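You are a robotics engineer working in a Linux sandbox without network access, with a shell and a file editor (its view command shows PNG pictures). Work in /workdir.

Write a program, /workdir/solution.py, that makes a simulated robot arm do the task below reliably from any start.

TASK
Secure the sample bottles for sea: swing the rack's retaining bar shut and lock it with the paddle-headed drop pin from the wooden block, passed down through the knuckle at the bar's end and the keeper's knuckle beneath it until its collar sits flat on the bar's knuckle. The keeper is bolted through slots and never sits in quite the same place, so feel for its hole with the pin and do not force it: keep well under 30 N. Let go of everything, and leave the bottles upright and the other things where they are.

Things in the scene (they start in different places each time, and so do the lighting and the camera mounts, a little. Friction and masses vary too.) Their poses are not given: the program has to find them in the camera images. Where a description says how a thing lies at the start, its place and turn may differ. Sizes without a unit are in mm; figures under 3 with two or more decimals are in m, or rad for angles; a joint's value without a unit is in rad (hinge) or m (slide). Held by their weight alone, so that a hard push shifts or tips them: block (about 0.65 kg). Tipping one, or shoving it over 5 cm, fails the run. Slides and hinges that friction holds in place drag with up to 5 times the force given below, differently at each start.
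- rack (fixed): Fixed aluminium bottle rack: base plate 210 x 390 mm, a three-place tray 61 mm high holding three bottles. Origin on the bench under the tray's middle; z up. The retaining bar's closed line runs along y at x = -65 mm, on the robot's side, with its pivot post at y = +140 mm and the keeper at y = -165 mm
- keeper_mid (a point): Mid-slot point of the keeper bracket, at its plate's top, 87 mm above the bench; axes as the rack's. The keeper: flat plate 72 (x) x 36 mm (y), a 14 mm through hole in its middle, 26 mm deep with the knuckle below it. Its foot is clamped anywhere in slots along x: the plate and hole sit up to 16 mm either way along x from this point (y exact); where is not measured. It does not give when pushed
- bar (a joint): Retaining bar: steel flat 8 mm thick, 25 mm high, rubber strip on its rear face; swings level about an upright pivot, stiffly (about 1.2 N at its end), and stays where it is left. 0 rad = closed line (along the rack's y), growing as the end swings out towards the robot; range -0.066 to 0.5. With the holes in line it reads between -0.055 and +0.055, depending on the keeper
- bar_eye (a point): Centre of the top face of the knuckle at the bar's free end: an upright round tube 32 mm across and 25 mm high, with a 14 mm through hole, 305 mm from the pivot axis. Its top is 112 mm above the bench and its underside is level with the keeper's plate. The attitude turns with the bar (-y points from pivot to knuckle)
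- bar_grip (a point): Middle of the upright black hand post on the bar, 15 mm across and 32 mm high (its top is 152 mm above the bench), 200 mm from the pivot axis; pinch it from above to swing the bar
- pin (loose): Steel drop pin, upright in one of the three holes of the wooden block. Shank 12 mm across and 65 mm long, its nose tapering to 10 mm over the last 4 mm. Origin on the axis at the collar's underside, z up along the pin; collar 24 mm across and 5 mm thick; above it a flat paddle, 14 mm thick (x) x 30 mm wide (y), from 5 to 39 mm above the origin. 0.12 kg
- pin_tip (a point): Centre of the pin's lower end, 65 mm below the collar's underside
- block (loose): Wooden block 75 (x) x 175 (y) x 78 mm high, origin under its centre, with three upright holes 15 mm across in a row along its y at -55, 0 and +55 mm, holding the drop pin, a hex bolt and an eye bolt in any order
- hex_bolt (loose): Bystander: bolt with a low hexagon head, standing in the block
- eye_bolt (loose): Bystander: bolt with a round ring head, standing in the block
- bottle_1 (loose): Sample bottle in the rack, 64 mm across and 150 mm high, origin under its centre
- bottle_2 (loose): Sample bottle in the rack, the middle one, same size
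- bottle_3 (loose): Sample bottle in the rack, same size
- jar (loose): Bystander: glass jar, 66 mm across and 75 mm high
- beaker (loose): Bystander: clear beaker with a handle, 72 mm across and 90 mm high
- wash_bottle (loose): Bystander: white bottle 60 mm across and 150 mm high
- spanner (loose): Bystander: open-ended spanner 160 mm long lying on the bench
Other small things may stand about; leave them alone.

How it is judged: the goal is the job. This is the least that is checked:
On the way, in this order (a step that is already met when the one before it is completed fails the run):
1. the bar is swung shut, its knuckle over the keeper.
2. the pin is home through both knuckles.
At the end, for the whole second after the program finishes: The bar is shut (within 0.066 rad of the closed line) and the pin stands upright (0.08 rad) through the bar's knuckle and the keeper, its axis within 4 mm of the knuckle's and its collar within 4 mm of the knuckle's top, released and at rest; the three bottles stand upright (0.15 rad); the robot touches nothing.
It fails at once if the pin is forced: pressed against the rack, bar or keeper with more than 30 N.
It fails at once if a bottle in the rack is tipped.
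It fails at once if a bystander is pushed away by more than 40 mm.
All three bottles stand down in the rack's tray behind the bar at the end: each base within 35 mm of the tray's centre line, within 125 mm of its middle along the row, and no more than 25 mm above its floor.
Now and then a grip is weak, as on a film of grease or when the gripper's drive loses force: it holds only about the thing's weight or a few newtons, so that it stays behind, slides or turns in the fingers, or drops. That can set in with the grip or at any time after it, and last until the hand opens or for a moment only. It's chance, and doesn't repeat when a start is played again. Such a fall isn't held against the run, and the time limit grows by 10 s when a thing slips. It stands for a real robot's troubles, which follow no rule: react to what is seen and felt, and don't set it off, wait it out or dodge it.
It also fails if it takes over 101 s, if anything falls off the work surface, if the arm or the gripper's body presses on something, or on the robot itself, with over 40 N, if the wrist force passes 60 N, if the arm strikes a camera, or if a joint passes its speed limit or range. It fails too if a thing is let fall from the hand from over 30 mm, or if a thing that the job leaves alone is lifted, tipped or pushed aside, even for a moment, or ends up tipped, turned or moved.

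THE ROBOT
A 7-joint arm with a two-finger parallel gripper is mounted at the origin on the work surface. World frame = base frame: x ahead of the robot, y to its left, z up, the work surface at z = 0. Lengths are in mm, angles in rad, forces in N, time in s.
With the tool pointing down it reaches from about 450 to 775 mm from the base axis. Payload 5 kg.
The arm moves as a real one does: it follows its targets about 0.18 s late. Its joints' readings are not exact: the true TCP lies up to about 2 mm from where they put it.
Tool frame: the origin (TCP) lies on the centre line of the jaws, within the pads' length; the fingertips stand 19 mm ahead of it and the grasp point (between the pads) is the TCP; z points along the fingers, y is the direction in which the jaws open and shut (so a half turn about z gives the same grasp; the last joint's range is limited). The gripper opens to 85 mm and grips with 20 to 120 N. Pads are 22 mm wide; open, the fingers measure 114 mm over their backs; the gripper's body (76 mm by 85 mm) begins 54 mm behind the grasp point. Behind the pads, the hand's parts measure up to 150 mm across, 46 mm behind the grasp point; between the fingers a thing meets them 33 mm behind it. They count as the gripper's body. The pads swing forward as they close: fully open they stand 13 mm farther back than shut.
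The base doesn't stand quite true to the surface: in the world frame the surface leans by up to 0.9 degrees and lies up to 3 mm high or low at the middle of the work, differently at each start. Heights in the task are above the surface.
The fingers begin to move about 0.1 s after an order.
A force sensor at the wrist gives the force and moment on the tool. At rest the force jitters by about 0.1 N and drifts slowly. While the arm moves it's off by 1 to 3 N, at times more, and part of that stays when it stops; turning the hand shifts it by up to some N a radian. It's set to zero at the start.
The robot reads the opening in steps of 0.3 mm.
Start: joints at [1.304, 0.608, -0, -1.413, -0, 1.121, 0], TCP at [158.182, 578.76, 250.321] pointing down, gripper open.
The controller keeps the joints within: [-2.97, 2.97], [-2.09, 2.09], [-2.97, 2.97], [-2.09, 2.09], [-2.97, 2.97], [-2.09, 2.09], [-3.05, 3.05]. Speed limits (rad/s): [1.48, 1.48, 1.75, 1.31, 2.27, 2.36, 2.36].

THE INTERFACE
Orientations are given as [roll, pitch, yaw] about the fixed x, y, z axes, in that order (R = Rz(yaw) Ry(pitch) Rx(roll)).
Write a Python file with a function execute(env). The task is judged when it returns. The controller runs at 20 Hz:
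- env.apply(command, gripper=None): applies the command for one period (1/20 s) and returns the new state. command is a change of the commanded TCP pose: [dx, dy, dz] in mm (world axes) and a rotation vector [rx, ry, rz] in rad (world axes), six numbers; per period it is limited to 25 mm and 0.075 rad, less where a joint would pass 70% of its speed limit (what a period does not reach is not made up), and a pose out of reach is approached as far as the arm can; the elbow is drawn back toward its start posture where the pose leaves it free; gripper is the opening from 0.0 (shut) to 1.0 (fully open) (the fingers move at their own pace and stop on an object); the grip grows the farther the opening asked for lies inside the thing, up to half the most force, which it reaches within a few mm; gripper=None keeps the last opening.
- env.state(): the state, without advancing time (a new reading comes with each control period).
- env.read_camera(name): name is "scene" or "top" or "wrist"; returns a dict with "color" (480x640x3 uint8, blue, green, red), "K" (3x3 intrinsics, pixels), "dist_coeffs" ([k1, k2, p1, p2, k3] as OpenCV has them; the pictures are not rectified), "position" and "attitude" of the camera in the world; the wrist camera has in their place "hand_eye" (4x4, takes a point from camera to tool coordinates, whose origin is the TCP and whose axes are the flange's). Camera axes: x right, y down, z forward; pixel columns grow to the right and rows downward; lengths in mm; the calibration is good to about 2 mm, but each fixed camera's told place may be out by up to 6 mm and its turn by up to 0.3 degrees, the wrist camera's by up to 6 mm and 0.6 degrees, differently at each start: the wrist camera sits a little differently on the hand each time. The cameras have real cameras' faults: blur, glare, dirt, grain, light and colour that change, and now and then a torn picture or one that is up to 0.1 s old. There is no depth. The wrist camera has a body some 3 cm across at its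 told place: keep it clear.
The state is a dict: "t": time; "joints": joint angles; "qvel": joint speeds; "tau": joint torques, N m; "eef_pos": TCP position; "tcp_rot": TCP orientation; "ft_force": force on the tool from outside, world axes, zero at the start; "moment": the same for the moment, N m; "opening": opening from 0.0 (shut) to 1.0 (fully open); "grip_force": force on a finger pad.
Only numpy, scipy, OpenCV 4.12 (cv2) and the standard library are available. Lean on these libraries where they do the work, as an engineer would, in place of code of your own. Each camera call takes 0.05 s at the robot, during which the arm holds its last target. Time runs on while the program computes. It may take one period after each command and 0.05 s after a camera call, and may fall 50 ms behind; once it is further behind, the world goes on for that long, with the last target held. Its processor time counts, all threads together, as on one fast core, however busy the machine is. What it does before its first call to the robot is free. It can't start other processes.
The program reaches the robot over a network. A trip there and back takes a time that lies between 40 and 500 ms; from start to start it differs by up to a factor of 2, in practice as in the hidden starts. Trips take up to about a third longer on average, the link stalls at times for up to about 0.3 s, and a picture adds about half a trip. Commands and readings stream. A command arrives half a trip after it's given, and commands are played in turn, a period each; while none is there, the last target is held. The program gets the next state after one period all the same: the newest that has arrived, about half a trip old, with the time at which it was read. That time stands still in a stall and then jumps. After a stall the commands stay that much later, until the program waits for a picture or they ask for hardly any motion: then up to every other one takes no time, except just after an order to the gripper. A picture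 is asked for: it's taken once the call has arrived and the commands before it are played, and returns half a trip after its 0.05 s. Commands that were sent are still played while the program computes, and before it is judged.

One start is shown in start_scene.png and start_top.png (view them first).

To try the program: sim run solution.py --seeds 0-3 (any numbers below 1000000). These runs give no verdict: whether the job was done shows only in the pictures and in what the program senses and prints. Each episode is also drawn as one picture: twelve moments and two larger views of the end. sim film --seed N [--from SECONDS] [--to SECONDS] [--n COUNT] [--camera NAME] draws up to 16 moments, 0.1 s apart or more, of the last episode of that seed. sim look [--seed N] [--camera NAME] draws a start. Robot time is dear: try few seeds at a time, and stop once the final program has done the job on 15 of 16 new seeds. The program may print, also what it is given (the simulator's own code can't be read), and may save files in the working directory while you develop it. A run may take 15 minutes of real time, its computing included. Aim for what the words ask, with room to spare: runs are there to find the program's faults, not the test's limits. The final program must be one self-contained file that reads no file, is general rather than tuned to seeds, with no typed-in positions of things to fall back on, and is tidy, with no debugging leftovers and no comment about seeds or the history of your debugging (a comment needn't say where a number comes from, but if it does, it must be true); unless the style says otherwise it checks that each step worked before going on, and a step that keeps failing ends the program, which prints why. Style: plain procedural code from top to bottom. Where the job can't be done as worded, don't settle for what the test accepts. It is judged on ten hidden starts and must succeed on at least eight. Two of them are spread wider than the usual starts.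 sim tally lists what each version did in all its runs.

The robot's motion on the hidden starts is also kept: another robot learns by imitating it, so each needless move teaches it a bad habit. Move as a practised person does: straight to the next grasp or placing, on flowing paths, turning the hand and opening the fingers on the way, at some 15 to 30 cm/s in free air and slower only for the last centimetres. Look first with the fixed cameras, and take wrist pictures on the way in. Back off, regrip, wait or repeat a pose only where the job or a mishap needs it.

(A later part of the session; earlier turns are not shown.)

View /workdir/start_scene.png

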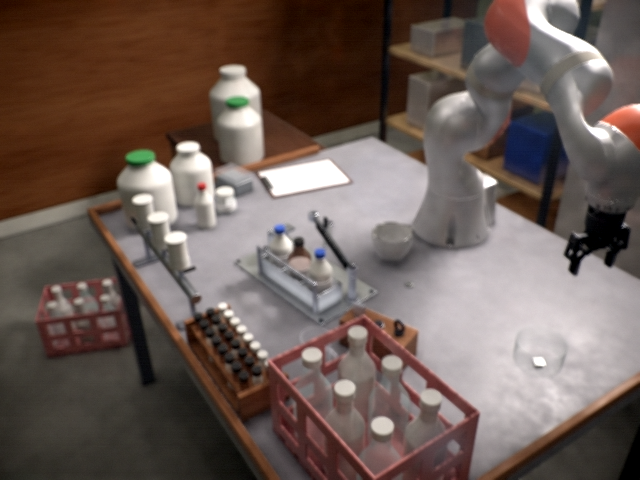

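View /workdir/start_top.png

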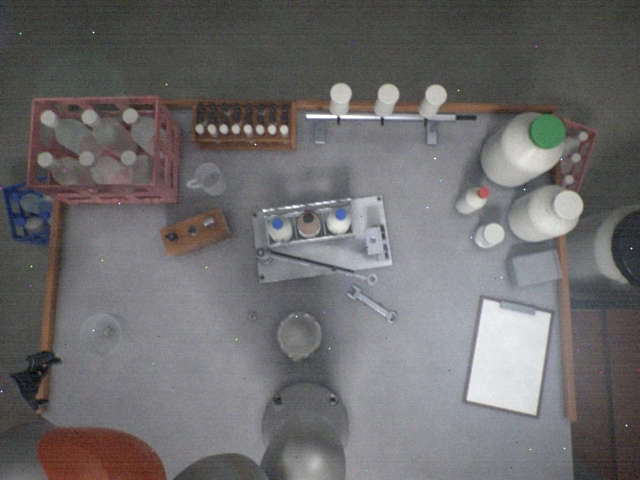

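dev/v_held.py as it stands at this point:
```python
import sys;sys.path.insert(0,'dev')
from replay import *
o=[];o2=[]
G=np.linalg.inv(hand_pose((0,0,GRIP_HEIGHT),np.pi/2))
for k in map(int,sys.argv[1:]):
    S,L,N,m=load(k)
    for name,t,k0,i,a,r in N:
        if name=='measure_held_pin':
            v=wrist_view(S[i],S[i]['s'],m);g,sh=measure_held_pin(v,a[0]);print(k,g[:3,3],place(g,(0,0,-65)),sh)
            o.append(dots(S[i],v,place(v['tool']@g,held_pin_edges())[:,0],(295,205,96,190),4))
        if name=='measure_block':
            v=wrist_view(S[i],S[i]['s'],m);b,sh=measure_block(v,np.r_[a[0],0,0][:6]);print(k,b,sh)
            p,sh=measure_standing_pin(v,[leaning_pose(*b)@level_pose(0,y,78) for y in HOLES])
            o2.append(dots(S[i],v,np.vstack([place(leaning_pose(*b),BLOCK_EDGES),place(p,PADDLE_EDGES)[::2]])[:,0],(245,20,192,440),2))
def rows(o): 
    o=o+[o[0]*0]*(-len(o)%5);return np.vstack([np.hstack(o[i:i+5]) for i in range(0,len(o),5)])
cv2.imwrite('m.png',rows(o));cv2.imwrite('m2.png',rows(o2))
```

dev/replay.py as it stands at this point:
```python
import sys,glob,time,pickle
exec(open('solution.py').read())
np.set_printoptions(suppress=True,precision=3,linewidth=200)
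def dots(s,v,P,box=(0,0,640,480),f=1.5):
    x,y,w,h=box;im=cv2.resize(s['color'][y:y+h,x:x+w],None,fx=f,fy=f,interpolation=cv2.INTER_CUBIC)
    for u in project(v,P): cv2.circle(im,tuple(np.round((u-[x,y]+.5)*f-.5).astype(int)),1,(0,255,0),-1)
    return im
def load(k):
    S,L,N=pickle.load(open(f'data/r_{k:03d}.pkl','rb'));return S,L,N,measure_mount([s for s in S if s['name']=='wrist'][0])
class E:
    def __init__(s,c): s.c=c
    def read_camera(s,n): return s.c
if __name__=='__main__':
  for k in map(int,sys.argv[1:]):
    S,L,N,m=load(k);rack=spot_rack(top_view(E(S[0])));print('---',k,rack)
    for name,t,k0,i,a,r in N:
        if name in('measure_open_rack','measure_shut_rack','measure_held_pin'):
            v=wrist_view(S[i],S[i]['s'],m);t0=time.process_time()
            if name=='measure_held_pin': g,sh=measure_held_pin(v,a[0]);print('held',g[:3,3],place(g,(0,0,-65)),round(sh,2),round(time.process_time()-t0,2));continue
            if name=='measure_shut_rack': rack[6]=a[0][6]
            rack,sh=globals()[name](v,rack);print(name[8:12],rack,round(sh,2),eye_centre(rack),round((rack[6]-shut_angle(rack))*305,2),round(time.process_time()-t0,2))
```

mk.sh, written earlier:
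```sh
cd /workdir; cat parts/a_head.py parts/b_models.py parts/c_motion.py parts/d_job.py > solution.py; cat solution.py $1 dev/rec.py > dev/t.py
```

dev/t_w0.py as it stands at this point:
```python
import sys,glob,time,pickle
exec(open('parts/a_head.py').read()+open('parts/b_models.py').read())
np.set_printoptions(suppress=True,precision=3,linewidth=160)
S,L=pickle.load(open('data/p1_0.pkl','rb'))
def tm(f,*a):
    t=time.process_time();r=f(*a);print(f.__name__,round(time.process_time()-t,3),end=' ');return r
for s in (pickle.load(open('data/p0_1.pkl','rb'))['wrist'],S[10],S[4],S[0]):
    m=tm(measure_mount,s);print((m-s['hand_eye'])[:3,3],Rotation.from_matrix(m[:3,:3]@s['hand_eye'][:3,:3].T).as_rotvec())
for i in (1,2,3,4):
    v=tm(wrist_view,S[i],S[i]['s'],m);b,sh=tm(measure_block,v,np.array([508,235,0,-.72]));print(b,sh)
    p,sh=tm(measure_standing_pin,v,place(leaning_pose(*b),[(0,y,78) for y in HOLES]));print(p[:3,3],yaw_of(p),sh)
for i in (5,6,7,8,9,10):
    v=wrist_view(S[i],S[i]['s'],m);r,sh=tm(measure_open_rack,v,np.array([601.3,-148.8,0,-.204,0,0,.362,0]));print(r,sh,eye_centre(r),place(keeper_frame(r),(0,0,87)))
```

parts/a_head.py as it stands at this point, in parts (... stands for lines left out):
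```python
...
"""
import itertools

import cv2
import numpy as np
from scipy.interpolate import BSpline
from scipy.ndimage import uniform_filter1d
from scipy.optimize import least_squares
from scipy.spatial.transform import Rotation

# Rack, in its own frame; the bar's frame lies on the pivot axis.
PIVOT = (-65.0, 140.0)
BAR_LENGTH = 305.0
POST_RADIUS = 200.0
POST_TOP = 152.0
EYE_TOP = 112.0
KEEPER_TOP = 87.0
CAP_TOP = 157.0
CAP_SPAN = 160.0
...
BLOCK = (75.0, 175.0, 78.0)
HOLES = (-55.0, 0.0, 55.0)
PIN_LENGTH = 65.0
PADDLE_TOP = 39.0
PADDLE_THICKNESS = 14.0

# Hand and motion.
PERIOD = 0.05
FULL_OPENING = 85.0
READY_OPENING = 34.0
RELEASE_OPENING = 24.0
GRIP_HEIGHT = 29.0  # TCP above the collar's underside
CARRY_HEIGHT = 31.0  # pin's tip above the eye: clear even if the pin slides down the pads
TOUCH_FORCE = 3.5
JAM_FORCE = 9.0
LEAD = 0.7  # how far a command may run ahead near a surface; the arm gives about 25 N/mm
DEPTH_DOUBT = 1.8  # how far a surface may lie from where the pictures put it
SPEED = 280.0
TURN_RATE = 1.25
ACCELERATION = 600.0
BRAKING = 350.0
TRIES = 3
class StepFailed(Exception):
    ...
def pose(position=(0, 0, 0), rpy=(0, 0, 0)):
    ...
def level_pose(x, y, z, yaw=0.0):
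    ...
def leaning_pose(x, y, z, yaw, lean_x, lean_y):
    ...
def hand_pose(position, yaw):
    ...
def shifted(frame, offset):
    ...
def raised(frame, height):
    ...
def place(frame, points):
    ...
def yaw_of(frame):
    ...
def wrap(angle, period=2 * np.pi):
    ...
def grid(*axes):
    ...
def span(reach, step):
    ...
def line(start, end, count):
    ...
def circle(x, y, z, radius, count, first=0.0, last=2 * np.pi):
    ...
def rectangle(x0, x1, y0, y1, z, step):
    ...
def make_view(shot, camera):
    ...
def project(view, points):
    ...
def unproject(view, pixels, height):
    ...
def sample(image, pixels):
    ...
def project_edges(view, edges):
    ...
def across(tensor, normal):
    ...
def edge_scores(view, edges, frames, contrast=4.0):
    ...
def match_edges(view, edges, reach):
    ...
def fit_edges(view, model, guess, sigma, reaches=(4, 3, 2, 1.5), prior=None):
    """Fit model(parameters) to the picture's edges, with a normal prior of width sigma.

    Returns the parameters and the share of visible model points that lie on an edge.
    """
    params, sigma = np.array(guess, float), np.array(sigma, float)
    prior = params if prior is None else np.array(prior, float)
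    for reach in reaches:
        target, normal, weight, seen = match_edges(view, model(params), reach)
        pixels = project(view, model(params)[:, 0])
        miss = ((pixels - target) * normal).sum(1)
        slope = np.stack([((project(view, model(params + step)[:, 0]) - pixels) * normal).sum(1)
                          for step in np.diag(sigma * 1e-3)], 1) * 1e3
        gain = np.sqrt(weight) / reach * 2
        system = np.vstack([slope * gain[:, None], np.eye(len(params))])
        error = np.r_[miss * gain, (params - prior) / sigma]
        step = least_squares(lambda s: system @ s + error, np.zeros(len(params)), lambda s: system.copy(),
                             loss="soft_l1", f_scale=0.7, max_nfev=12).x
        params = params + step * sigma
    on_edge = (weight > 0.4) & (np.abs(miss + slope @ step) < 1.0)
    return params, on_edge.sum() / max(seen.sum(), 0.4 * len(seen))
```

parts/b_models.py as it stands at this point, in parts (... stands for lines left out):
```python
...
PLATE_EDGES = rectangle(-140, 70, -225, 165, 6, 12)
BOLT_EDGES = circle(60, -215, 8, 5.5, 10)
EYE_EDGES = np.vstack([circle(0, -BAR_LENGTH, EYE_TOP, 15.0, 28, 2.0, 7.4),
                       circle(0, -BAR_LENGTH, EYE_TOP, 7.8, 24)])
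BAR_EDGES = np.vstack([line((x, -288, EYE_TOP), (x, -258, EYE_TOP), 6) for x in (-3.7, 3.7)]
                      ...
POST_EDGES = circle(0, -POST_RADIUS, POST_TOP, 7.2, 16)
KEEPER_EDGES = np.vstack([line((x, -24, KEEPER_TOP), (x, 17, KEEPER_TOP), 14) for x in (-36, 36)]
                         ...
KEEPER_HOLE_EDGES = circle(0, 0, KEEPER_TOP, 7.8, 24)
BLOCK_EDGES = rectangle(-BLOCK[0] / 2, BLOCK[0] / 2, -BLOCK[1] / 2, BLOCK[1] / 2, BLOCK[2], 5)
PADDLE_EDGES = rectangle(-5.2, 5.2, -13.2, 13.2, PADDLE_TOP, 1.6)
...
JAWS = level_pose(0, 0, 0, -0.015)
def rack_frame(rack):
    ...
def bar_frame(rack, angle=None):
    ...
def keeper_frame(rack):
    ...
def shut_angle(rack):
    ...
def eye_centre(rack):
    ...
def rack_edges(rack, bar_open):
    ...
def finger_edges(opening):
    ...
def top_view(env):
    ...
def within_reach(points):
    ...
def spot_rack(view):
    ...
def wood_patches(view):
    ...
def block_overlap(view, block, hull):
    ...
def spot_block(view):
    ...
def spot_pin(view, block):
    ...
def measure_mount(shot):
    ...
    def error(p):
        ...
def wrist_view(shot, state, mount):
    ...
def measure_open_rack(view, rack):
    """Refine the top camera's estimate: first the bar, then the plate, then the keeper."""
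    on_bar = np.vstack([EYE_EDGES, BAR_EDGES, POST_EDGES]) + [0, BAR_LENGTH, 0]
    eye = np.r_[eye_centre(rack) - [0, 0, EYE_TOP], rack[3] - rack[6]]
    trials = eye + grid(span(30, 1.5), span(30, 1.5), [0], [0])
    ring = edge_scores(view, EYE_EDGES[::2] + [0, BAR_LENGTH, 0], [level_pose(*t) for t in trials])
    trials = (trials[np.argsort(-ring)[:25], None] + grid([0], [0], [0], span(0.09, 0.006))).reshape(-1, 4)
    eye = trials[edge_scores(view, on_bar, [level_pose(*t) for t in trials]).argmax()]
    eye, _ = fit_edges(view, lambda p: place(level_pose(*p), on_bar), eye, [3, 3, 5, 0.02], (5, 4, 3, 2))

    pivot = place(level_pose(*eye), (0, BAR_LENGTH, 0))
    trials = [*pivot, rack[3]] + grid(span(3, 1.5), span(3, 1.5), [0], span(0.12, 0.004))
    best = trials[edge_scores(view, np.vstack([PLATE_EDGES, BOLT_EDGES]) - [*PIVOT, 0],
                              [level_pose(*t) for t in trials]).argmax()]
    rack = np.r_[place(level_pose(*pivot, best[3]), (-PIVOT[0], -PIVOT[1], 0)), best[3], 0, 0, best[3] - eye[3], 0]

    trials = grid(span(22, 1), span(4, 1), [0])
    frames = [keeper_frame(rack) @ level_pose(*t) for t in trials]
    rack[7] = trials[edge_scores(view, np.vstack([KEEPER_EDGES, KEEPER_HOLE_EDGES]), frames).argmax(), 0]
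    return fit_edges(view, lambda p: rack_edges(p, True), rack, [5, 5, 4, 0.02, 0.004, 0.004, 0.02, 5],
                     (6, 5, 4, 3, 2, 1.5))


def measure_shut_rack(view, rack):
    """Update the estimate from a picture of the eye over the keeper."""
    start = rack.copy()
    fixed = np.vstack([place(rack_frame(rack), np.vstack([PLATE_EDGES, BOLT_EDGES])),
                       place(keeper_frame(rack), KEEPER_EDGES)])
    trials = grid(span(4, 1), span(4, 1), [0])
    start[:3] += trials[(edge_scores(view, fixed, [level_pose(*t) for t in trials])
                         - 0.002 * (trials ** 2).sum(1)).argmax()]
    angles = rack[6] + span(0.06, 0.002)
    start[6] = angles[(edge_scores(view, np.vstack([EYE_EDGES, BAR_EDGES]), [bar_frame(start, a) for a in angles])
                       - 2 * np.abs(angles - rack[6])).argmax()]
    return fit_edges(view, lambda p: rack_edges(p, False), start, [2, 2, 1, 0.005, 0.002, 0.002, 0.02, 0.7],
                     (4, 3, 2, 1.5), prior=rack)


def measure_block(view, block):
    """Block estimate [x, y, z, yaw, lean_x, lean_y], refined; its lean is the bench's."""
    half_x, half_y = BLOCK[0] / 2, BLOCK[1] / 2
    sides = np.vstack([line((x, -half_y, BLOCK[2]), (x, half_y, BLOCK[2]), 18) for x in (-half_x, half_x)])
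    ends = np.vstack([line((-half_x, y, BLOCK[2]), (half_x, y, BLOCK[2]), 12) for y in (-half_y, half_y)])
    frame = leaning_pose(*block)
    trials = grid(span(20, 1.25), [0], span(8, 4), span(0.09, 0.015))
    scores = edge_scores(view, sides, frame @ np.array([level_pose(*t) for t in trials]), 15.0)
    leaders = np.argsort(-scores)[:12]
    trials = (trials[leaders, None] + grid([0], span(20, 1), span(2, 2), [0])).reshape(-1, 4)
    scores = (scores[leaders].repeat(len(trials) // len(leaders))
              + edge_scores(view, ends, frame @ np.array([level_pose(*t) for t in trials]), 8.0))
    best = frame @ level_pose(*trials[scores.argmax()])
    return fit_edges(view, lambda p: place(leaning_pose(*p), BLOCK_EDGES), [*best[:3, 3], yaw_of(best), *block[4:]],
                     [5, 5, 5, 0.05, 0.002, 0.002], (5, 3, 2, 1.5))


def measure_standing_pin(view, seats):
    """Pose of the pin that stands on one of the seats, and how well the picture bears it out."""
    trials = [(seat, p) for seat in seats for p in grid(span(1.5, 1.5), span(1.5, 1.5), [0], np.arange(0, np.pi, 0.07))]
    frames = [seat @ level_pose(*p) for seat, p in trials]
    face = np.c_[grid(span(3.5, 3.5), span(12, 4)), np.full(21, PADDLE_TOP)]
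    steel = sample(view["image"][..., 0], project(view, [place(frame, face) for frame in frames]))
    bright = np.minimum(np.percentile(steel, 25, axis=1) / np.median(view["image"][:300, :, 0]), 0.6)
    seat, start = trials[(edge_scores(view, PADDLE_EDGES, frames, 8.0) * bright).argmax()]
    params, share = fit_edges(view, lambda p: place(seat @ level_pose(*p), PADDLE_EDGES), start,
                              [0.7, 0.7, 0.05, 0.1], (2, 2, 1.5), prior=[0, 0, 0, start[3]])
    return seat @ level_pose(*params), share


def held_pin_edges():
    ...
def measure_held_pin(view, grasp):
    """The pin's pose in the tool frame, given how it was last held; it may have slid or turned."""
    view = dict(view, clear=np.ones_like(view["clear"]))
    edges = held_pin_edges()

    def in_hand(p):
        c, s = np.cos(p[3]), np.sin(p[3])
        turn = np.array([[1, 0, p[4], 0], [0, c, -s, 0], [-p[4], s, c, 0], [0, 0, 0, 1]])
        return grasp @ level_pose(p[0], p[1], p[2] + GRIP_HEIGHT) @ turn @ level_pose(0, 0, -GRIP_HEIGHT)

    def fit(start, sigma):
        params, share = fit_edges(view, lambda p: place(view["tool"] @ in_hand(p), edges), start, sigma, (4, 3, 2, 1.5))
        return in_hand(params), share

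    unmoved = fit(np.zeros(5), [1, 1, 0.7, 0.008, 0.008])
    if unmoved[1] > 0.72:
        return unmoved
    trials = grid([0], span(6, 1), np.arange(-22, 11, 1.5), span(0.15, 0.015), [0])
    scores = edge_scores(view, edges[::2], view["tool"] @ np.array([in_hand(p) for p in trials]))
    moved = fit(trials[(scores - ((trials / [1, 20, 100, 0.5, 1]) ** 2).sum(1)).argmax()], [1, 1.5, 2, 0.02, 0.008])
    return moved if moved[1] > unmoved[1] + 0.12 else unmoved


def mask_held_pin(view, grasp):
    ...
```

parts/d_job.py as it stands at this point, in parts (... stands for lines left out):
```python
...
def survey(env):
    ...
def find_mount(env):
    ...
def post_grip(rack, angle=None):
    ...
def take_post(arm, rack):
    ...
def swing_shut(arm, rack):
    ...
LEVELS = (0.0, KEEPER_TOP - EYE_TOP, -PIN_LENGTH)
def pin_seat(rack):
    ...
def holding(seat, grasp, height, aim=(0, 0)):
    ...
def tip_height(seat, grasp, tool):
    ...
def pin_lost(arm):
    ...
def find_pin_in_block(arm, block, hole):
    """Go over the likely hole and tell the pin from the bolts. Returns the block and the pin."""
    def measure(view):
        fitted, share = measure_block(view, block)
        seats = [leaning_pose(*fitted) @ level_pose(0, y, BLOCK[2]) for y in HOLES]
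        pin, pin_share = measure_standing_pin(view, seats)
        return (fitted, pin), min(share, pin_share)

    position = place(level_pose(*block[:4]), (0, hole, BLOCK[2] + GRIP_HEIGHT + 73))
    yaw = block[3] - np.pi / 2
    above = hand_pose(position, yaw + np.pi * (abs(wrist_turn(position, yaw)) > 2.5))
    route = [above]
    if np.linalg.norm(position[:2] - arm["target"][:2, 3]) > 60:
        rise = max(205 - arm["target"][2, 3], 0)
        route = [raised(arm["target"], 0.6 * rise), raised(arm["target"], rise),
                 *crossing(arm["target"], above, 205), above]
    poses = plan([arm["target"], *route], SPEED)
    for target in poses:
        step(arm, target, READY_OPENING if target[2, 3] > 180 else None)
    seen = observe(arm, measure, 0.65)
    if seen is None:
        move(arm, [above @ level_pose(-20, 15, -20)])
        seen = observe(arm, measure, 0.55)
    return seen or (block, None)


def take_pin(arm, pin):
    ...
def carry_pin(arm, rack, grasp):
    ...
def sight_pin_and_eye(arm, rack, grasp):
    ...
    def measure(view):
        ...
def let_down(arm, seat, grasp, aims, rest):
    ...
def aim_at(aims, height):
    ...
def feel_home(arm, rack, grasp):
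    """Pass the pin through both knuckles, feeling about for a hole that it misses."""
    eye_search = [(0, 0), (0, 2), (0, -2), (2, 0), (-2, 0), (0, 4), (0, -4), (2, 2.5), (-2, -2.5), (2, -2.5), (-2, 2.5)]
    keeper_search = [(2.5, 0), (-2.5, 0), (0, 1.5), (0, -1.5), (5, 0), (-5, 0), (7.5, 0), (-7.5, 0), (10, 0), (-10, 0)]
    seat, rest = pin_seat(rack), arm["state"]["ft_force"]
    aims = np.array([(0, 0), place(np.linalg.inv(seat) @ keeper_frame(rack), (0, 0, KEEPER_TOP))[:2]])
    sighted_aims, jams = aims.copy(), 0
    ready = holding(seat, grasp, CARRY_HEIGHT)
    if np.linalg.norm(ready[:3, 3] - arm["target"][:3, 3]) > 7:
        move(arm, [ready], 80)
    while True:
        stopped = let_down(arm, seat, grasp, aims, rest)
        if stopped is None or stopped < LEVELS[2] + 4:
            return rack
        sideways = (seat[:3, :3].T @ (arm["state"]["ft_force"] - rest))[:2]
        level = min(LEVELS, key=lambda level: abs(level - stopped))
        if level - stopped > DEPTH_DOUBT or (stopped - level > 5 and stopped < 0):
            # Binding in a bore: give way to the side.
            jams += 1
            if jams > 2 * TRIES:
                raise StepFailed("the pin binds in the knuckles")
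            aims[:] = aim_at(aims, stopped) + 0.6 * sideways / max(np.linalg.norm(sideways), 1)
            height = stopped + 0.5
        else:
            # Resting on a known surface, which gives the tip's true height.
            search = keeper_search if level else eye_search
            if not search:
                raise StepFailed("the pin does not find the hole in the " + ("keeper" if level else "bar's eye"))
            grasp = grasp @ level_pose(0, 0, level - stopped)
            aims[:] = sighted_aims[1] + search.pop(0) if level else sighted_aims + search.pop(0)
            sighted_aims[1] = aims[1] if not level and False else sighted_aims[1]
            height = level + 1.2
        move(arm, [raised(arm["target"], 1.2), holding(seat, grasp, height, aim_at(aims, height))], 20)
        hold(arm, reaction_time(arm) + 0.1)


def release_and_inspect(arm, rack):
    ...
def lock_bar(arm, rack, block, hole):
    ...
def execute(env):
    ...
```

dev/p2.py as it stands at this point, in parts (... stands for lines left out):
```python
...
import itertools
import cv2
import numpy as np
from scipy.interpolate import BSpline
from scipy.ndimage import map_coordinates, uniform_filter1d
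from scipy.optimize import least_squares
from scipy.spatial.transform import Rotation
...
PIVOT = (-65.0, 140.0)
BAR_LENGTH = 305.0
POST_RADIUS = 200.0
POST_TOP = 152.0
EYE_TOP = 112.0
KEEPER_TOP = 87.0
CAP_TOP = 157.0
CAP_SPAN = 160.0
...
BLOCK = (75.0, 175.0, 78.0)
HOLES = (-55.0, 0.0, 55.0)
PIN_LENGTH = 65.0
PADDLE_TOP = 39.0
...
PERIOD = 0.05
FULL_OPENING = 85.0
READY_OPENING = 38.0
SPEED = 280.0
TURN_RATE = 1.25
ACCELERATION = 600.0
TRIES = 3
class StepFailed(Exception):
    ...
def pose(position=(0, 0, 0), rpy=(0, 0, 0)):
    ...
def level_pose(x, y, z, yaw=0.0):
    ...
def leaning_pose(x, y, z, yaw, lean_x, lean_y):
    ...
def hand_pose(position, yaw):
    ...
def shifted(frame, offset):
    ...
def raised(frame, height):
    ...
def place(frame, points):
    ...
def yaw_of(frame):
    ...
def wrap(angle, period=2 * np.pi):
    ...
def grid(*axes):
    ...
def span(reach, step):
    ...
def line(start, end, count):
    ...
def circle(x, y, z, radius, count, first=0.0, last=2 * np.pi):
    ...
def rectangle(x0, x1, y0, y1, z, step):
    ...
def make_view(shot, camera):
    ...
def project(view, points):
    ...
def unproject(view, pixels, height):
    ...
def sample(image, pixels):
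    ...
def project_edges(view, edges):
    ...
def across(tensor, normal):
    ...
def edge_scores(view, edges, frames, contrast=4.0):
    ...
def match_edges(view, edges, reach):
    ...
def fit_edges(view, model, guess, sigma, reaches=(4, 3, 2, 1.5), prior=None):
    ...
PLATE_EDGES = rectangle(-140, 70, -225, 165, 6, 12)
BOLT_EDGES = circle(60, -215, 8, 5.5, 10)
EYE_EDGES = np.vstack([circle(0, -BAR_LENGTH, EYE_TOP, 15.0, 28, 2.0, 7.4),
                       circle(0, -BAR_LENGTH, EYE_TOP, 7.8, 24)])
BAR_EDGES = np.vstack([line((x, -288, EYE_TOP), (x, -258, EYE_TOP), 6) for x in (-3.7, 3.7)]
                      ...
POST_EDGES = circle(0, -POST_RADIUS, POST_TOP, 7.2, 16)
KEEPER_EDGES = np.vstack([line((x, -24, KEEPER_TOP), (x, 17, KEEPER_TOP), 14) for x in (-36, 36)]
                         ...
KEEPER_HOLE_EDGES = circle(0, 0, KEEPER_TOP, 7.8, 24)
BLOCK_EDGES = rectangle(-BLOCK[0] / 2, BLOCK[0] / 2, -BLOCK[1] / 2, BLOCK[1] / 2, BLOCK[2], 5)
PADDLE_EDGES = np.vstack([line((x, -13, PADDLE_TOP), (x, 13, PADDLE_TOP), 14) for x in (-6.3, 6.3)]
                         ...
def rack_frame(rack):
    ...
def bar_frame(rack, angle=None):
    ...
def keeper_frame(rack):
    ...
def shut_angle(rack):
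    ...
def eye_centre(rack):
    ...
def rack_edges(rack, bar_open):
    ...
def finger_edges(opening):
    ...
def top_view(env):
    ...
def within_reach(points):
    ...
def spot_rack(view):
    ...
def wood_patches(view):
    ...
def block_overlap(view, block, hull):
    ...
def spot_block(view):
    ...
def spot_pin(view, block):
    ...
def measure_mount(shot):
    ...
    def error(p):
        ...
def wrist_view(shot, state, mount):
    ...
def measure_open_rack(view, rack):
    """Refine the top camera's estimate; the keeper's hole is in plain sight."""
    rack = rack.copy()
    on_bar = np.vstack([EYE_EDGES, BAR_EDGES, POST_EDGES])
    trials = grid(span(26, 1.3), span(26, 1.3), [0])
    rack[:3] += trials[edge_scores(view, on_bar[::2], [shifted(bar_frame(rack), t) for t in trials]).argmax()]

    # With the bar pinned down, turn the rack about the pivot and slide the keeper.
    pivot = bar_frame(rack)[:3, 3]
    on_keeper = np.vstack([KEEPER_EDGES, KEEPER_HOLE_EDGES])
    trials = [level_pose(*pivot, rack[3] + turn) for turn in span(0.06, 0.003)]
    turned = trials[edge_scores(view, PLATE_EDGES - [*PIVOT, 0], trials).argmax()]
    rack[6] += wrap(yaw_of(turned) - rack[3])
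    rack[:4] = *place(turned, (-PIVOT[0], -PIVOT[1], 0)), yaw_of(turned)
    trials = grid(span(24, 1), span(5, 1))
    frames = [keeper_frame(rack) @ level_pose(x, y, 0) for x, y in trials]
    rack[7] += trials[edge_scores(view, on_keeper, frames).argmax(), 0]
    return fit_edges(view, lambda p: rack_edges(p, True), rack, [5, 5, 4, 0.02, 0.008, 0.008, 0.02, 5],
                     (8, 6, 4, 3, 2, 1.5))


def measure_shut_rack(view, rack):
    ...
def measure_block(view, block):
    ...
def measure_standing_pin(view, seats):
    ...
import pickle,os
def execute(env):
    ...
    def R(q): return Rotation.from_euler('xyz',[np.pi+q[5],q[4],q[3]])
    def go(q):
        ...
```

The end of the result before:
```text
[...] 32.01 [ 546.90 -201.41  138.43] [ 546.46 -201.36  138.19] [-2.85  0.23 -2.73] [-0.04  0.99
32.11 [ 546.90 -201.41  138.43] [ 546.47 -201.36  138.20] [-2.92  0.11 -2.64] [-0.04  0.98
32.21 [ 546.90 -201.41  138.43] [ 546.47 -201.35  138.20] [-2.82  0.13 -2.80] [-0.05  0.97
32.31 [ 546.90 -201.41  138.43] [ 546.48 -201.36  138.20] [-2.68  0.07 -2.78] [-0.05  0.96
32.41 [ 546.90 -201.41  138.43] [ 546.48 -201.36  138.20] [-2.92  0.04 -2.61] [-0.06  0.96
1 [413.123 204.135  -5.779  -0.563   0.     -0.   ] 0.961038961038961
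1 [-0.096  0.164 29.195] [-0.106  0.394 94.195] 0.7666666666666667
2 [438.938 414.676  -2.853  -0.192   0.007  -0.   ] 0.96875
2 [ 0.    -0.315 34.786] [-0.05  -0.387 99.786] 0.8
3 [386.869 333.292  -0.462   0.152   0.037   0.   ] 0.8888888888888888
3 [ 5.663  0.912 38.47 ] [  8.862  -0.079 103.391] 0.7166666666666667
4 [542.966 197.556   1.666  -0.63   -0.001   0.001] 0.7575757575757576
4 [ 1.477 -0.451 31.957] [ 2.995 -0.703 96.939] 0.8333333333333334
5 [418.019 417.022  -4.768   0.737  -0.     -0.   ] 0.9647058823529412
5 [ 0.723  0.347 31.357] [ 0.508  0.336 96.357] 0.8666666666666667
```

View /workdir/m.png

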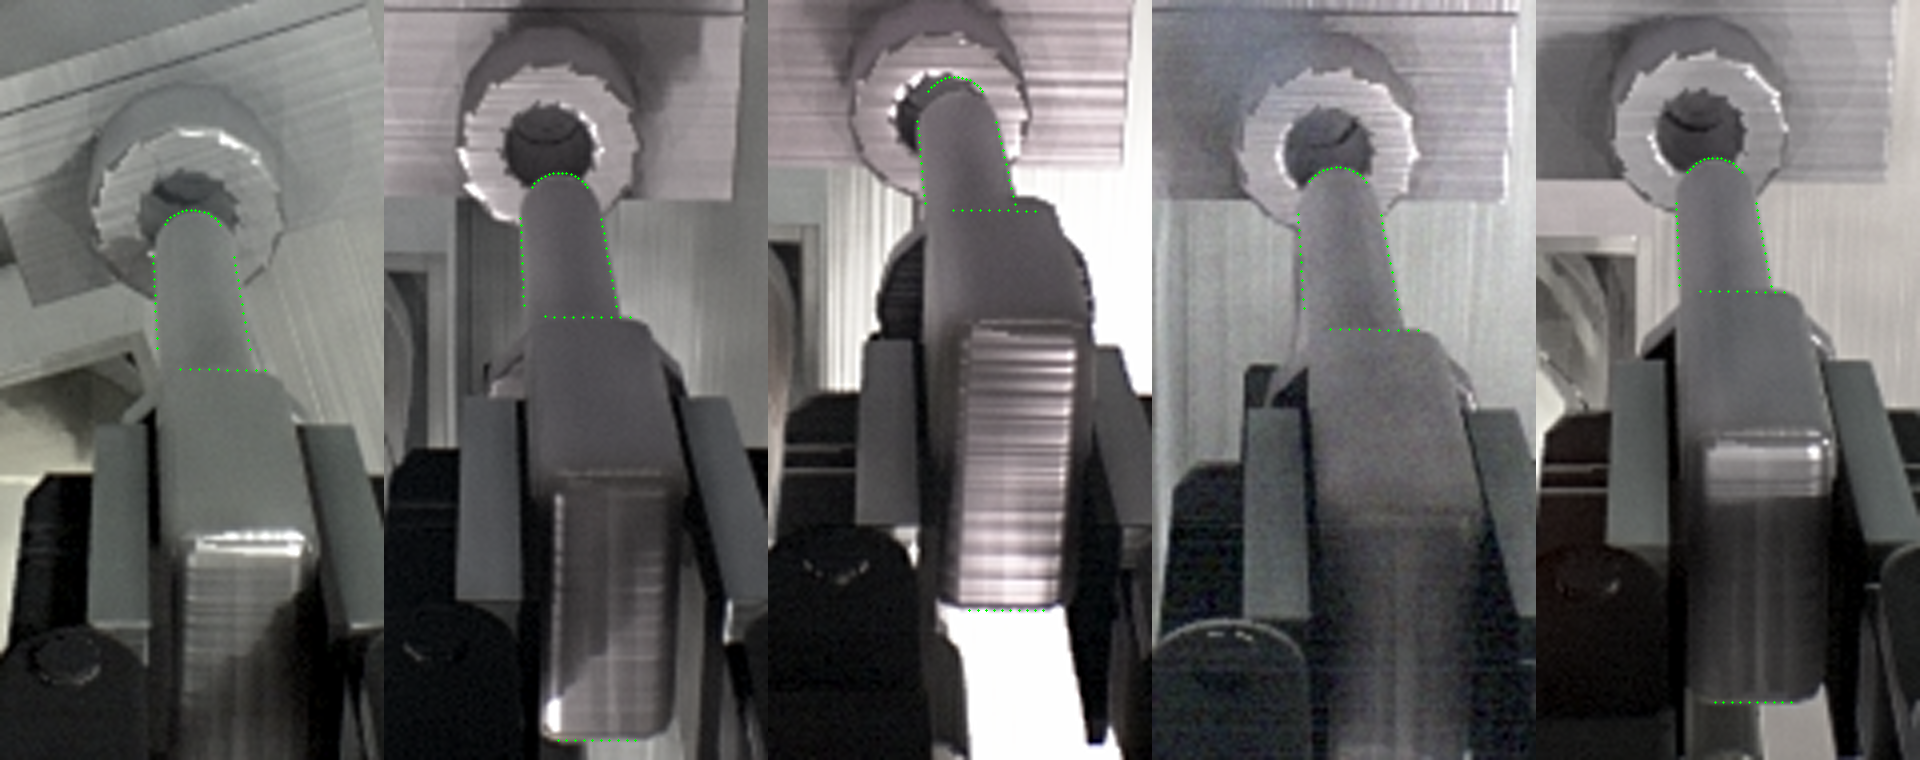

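```bash
cd /workdir; python3 - <<'E'
s=open('parts/a_head.py').read()
a=s.index("        gain = np.sqrt(weight)");b=s.index("        params = params + step * sigma")
s=s[:a]+'''        step = np.zeros(len(params))
        for _ in range(6):
            trust = weight / reach / (1 + ((miss + slope @ step) / (0.35 * reach)) ** 2)
            step = -np.linalg.solve(slope.T * trust @ slope + np.eye(len(params)),
                                    slope.T * trust @ miss + (params - prior) / sigma)
'''+s[b:]
s=s.replace("from scipy.optimize import least_squares\n","").replace("LEAD = 0.7 ","LEAD = 0.65 ").replace("gives about 25 N/mm","gives about 30 N/mm")
s=s.replace("READY_OPENING = 34.0","READY_OPENING = 36.0")
open('parts/a_head.py','w').write(s)
s=open('parts/b_models.py').read()
s=s.replace("fit(np.zeros(5), [1, 1, 0.7, 0.008, 0.008])","fit(np.zeros(5), [1, 1, 0.2, 0.008, 0.008])")
open('parts/b_models.py','w').write(s)
s=open('parts/d_job.py').read()
s=s.replace("(0, hole, BLOCK[2] + GRIP_HEIGHT + 73)","(0, hole / 2, BLOCK[2] + GRIP_HEIGHT + 85)")
s=s.replace("sighted_aims, jams = aims.copy(), 0","centre, jams = aims.copy(), 0")
s=s.replace('''            aims[:] = sighted_aims[1] + search.pop(0) if level else sighted_aims + search.pop(0)
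            sighted_aims[1] = aims[1] if not level and False else sighted_aims[1]
            height = level + 1.2
''','''            if level:
                aims[:] = keeper_aim + search.pop(0)
            else:
                aims = sighted + search.pop(0)
                keeper_aim = aims[1].copy()
            height = level + 0.9
''').replace("centre, jams = aims.copy(), 0","sighted, keeper_aim, jams = aims.copy(), aims[1].copy(), 0")
s=s.replace("eye_search = [(0, 0), ","eye_search = [")
open('parts/d_job.py','w').write(s)
E
sh dev/mk.sh; python3 dev/v_held.py 1 2 3 4 5;  OMP_NUM_THREADS=1 python3 dev/replay.py 0 1 2 3 4 5 | grep -v held;  python3 dev/t_w0.py | head -4
```

View /workdir/m2.png

```text
1 [413.103 204.133  -5.747  -0.565   0.     -0.   ] 0.961038961038961
1 [ 0.727  0.278 28.051] [ 0.431  0.406 93.051] 0.7
2 [438.98  413.9    -2.204  -0.194   0.001  -0.   ] 0.9375
2 [ 0.424 -0.344 34.03 ] [ 0.274 -0.434 99.03 ] 0.8166666666666667
3 [386.396 330.184  -3.446   0.16    0.     -0.   ] 0.796875
3 [ 4.733  0.44  40.048] [  8.214   0.479 104.955] 0.6833333333333333
4 [542.796 197.876   1.892  -0.633  -0.      0.   ] 0.7575757575757576
4 [ 1.313 -0.536 32.178] [ 2.921 -0.758 97.158] 0.8333333333333334
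5 [417.974 417.044  -4.752   0.736  -0.     -0.   ] 0.9647058823529412
5 [-0.273  0.363 33.988] [-0.422  0.451 98.988] 0.75
--- 0 [ 664.329 -162.719    0.       0.037    0.       0.       0.322    0.   ]
open [ 656.668 -164.355   -7.025    0.037    0.004   -0.001    0.314    0.067] 0.76 [ 502.98  -320.574  104.246] 95.79 0.24
shut [ 656.322 -164.197   -6.45     0.038    0.003   -0.001    0.003   -0.249] 0.7 [ 596.64  -331.952  104.902] 0.59 0.04
shut [ 656.524 -163.516   -6.384    0.038    0.003   -0.001    0.003   -0.478] 0.77 [ 596.68  -331.239  104.983] 0.45 0.04
--- 1 [637.458 -49.604   0.     -0.188   0.      0.      0.334   0.   ]
open [640.572 -51.728  -5.817  -0.19    0.001  -0.002   0.322   0.332] 0.81 [ 453.613 -168.029  105.774] 98.55 0.24
shut [640.637 -52.407  -5.045  -0.19   -0.     -0.002  -0.006   0.042] 0.67 [ 547.359 -202.516  106.786] -1.93 0.04
shut [640.984 -50.657  -5.228  -0.19    0.     -0.002  -0.006   0.21 ] 0.73 [ 547.601 -200.739  106.595] -1.69 0.03
--- 2 [559.722 -42.899   0.      0.037   0.      0.      0.31    0.   ]
open [561.076 -43.023  -4.625   0.025   0.002  -0.004   0.318   1.825] 0.7 [ 404.219 -196.912  106.549] 98.68 0.24
shut [561.338 -42.864  -5.367   0.022   0.002  -0.005  -0.004   1.268] 0.73 [ 500.695 -209.442  106.01 ] 0.01 0.03
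shut [562.922 -41.594  -5.591   0.02    0.002  -0.005  -0.004   1.76 ] 0.8 [ 502.068 -208.133  105.71 ] 0.47 0.03
--- 3 [670.983 -22.343   0.     -0.103   0.      0.      0.278   0.   ]
open [671.965 -23.48   -5.585  -0.088   0.004  -0.001   0.27   -0.723] 0.68 [ 512.477 -164.434  105.581] 81.62 0.24
shut [671.627 -23.596  -5.186  -0.088   0.004  -0.001   0.008  -0.76 ] 0.76 [ 589.927 -182.523  106.026] 1.58 0.03
shut [671.49  -23.299  -5.1    -0.088   0.005  -0.001   0.001  -0.771] 0.74 [ 591.974 -182.471  106.085] -0.56 0.03
shut [672.361 -22.34   -5.235  -0.088   0.005  -0.001   0.001  -0.785] 0.77 [ 592.607 -181.562  105.843] -0.35 0.03
--- 4 [ 633.573 -138.178    0.      -0.028    0.       0.       0.214    0.   ]
open [ 634.62  -138.989   -1.866   -0.057    0.004    0.003    0.208   -9.188] 0.76 [ 498.248 -290.414  109.85 ] 54.17 0.24
shut [ 634.067 -138.864   -1.72    -0.055    0.004    0.003    0.033   -9.359] 0.71 [ 550.198 -299.792  109.8  ] 0.85 0.03
shut [ 635.329 -138.016   -1.82    -0.056    0.005    0.003    0.033   -8.626] 0.76 [ 551.411 -298.897  109.702] 1.53 0.03
--- 5 [607.845 -94.925   0.     -0.17    0.      0.      0.386   0.   ]
open [611.488 -95.784  -0.441  -0.174   0.      0.002   0.375  14.17 ] 0.78 [ 412.836 -206.956  111.881] 128.49 0.24
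shut [610.882 -95.334  -0.259  -0.173   0.      0.002  -0.043  14.847] 0.79 [ 531.592 -248.678  111.875] 1.8 0.03
shut [610.867 -95.366  -0.229  -0.174   0.001   0.002  -0.05   14.934] 0.78 [ 533.543 -248.949  111.876] -0.18 0.03
shut [611.795 -94.23   -0.208  -0.173   0.001   0.002  -0.05   14.72 ] 0.71 [ 534.552 -247.844  111.889] -0.44 0.03
measure_mount 0.235 [1.938 3.387 1.691] [-0.     0.    -0.011]
measure_mount 0.127 [ 2.968 -1.722  2.199] [ 0.001  0.001 -0.004]
measure_mount 0.127 [ 2.886 -1.797  2.21 ] [-0.     0.001 -0.005]
measure_mount 0.126 [ 3.038 -1.776  1.898] [ 0.     0.001 -0.005]
Traceback (most recent call last):
  File "/workdir/dev/t_w0.py", line 10, in <module>
    v=tm(wrist_view,S[i],S[i]['s'],m);b,sh=tm(measure_block,v,np.array([508,235,0,-.72]));print(b,sh)
                                           ~~^^^^^^^^^^^^^^^^^^^^^^^^^^^^^^^^^^^^^^^^^^^^
  File "/workdir/dev/t_w0.py", line 6, in tm
    t=time.process_time();r=f(*a);print(f.__name__,round(time.process_time()-t,3),end=' ');return r
                            ~^^^^
  File "<string>", line 457, in measure_block
TypeError: leaning_pose() missing 2 required positional arguments: 'lean_x' and 'lean_y'
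```

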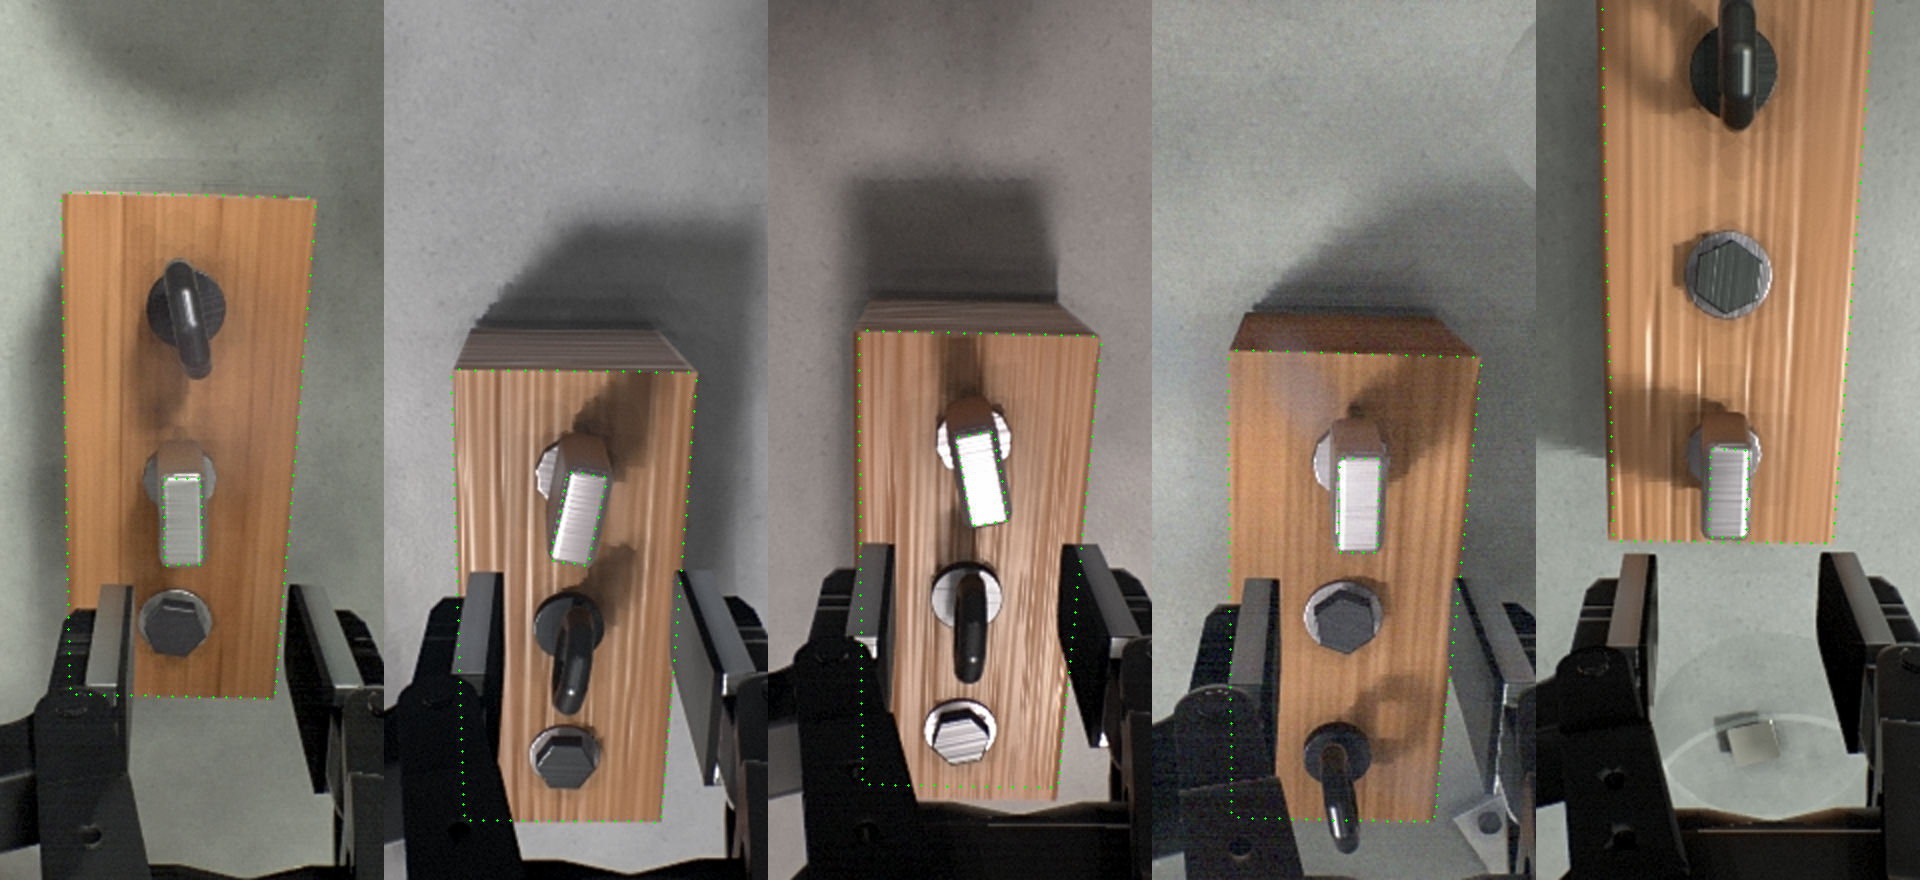

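```bash
cd /workdir; python3 - <<'E'
s=open('parts/b_models.py').read()
a=s.index('def measure_block');b=s.index('def measure_standing_pin')
s=s[:a]+'''def without_grain(view, frame):
    """The view redrawn as wood against not wood, with only a trace of its shading."""
    blue, green, red = cv2.split(view["image"])
    warmth = (red - blue) / (red + blue + 20)
    bench = np.median(warmth[:300:4, ::4])
    on_top = place(frame, np.c_[grid((-20, -10, 10, 20), span(70, 7)), np.full(84, BLOCK[2])])
    wood = np.percentile(sample(warmth, project(view, on_top)), 60)
    woodness = np.clip(((warmth - bench) / max(wood - bench, 0.03) - 0.1) / 0.4, 0, 1)
    shot = {"color": cv2.merge([200 * woodness, 0.3 * green, 0.3 * green]), "K": view["K"], "dist_coeffs": view["dist"]}
    return dict(make_view(shot, view["camera"]), clear=view["clear"])


def measure_block(view, block):
    """Block estimate [x, y, z, yaw, lean_x, lean_y], refined; its lean is the bench's."""
    half_x, half_y = BLOCK[0] / 2, BLOCK[1] / 2
    sides = np.vstack([line((x, -half_y, BLOCK[2]), (x, half_y, BLOCK[2]), 18) for x in (-half_x, half_x)])
    ends = np.vstack([line((-half_x, y, BLOCK[2]), (half_x, y, BLOCK[2]), 12) for y in (-half_y, half_y)])
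    frame = leaning_pose(*block)
    plain = without_grain(view, frame)
    trials = grid(span(20, 1.25), [0], span(10, 2.5), span(0.09, 0.015))
    scores = edge_scores(plain, sides, frame @ np.array([level_pose(*t) for t in trials]), 15.0)
    leaders = np.argsort(-scores)[:12]
    trials = (trials[leaders, None] + grid([0], span(20, 1), span(2, 2), [0])).reshape(-1, 4)
    frames = frame @ np.array([level_pose(*t) for t in trials])
    scores = scores[leaders].repeat(len(trials) // len(leaders)) + edge_scores(view, ends, frames, 6.0)
    best = frames[scores.argmax()]
    return fit_edges(view, lambda p: place(leaning_pose(*p), BLOCK_EDGES), [*best[:3, 3], yaw_of(best), *block[4:]],
                     [3, 3, 3, 0.03, 0.004, 0.004], (3, 2, 2, 1.5))


'''+s[b:]
s=s.replace("[5, 5, 4, 0.02, 0.004, 0.004, 0.02, 5]","[5, 5, 4, 0.02, 0.008, 0.008, 0.02, 5]").replace("[2, 2, 1, 0.005, 0.002, 0.002, 0.02, 0.7]","[2, 2, 1, 0.005, 0.004, 0.004, 0.02, 0.7]")
open('parts/b_models.py','w').write(s)
E
sh dev/mk.sh; python3 dev/v_held.py 1 2 3 4 5; sim run dev/t.py --seeds 3-6
```

```text
1 [413.084 204.074  -5.609  -0.565   0.001  -0.   ] 0.948051948051948
1 [ 0.727  0.278 28.051] [ 0.431  0.406 93.051] 0.7
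2 [439.02  413.979  -2.199  -0.194   0.002  -0.001] 0.9375
2 [ 0.424 -0.344 34.03 ] [ 0.274 -0.434 99.03 ] 0.8166666666666667
3 [388.352 329.1     4.664   0.159   0.001  -0.   ] 0.9032258064516129
3 [ 4.733  0.44  40.048] [  8.214   0.479 104.955] 0.6833333333333333
4 [541.61  198.402   1.258  -0.646  -0.001   0.001] 0.6515151515151515
4 [ 1.313 -0.536 32.178] [ 2.921 -0.758 97.158] 0.8333333333333334
5 [418.074 416.94   -4.514   0.736  -0.     -0.   ] 0.9529411764705882
5 [-0.273  0.363 33.988] [-0.422  0.451 98.988] 0.75
seed 3: ran (31.75 s, 0.75 s of it while the program computed)
  peaks (forces smoothed over 0.04 s; joint_speed as a share of its limit): {'wrist_N': 15.64, 'joint_speed': 0.38}
  printed:
      0.5 measure_mount [  82.889  -10.105 -121.107   -0.328   -0.001    1.561]
      5.5 measure_open_rack [561.747 -43.244  -4.331   0.021   0.003  -0.016   0.314   3.169] 0.751
      6.6 pinch True
      9.0 measure_shut_rack [561.197 -42.961  -4.713   0.02    0.004  -0.019  -0.012   2.762] 0.744
     12.7 measure_block [440.334 414.546  -2.718  -0.194   0.005  -0.019] 1.0
     12.8 measure_standing_pin [428.106 360.111  74.794  -0.012   0.016   2.747] 0.729
     14.0 pinch True
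     18.8 measure_held_pin [ 0.656  0.046 29.044  3.138 -0.001  1.571] 0.633
     18.9 measure_shut_rack [562.838 -41.539  -4.88    0.019   0.004  -0.018  -0.012   3.181] 0.881
     18.9 let_down -62.755716756044535
     30.3 measure_standing_pin [ 502.404 -208.044  105.397   -0.003    0.018   -3.11 ] 0.938
    The bar is shut and the pin is home.
    rec 7
seed 4: ran (33.49 s, 0.54 s of it while the program computed)
  peaks (forces smoothed over 0.04 s; joint_speed as a share of its limit): {'wrist_N': 15.23, 'joint_speed': 0.33}
  printed:
      0.5 measure_mount [  82.397   -9.777 -128.07    -0.328   -0.       1.565]
      6.1 measure_open_rack [611.406 -95.717  -0.428  -0.173   0.      0.003   0.375  13.98 ] 0.786
      7.2 pinch True
      9.5 measure_shut_rack [610.959 -95.39   -0.255  -0.173   0.002   0.005  -0.041  14.47 ] 0.726
     10.3 measure_shut_rack [610.986 -95.315  -0.173  -0.174   0.002   0.005  -0.048  14.566] 0.774
     14.4 measure_block [420.546 415.946   1.237   0.734   0.002   0.005] 0.747
     14.5 measure_standing_pin [383.938 456.346  79.514   0.005   0.002   0.738] 0.875
     15.6 pinch True
     21.1 measure_held_pin [ 0.677  0.096 29.03   3.137 -0.     1.571] 0.767
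     21.1 measure_shut_rack [611.884 -94.191  -0.226  -0.173   0.002   0.004  -0.048  14.428] 0.809
     21.1 let_down -62.77090208789973
     32.1 measure_standing_pin [ 533.944 -247.475  111.855   -0.001   -0.005    2.974] 0.958
    The bar is shut and the pin is home.
    rec 8
seed 5: ran (17.23 s, 1.07 s of it while the program computed)
  peaks (forces smoothed over 0.04 s; joint_speed as a share of its limit): {'wrist_N': 8.05, 'joint_speed': 0.33}
  printed:
      0.5 measure_mount [  79.419  -11.41  -126.473   -0.329   -0.003    1.555]
      5.8 measure_open_rack [672.003 -23.312  -4.732  -0.089   0.008  -0.003   0.27   -0.528] 0.73
      6.8 pinch True
      8.8 measure_shut_rack [671.87  -23.25   -4.496  -0.09    0.008  -0.002   0.007  -0.678] 0.745
      9.6 measure_shut_rack [671.949 -23.458  -4.436  -0.091   0.009  -0.001   0.003  -0.841] 0.764
     13.1 measure_block [388.073 330.296   3.545   0.158   0.009  -0.001] 0.958
     13.2 measure_standing_pin [396.113 274.746  81.039   0.008  -0.004   0.361] 0.646
     13.4 measure_block [388.553 327.709   3.685   0.158   0.01   -0.001] 0.764
     13.6 measure_standing_pin [396.957 272.416  81.148   0.009  -0.004   0.365] 0.521
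     13.8 measure_block [388.524 327.69    3.624   0.158   0.01   -0.001] 0.764
     13.9 measure_standing_pin [397.014 272.325  81.092   0.009  -0.004   0.372] 0.542
     15.1 measure_block [387.961 330.162   3.63    0.158   0.009  -0.001] 1.0
     15.2 measure_standing_pin [397.132 275.271  81.122   0.008  -0.004   0.376] 0.542
     15.5 measure_block [388.03  330.138   3.442   0.158   0.01   -0.001] 1.0
     15.6 measure_standing_pin [397.199 275.292  80.93    0.009  -0.004   0.375] 0.542
     15.8 measure_block [387.986 330.157   3.556   0.158   0.009  -0.001] 1.0
     15.9 measure_standing_pin [397.177 275.302  81.054   0.008  -0.004   0.374] 0.542
    Stopped: cannot see the pin in the block.
    rec 6
seed 6: ran (35.29 s, 0.76 s of it while the program computed)
  peaks (forces smoothed over 0.04 s; joint_speed as a share of its limit): {'wrist_N': 11.67, 'joint_speed': 0.34}
  printed:
      0.5 measure_mount [  83.171  -11.666 -119.127   -0.328   -0.001    1.563]
      6.3 measure_open_rack [ 634.629 -138.953   -1.513   -0.056    0.007    0.005    0.209   -9.44 ] 0.787
      7.3 pinch True
      9.2 measure_shut_rack [ 634.229 -138.684   -1.317   -0.055    0.007    0.005    0.035   -9.63 ] 0.737
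     10.0 measure_shut_rack [ 634.219 -138.659   -1.257   -0.055    0.008    0.005    0.031   -9.692] 0.713
     14.8 measure_block [542.416 198.344   2.376  -0.635   0.008   0.005] 0.707
     14.9 measure_standing_pin [575.394 242.519  80.536   0.003   0.009  -0.589] 0.812
     16.0 pinch True
     21.8 measure_held_pin [-0.605 -0.142 31.643  3.126 -0.001  1.571] 0.75
     21.9 measure_shut_rack [ 635.425 -137.862   -1.367   -0.056    0.007    0.007    0.031   -8.985] 0.82
     21.9 let_down -64.20987311708124
     33.9 measure_standing_pin [ 552.982 -298.892  110.024   -0.007   -0.007    3.087] 0.979
    The bar is shut and the pin is home.
    rec 9
seed 3 drawn, picture: /workdir/pics/film_15_3.png
seed 4 drawn, picture: /workdir/pics/film_15_4.png
seed 5 drawn, picture: /workdir/pics/film_15_5.png
seed 6 drawn, picture: /workdir/pics/film_15_6.png
4 run
```

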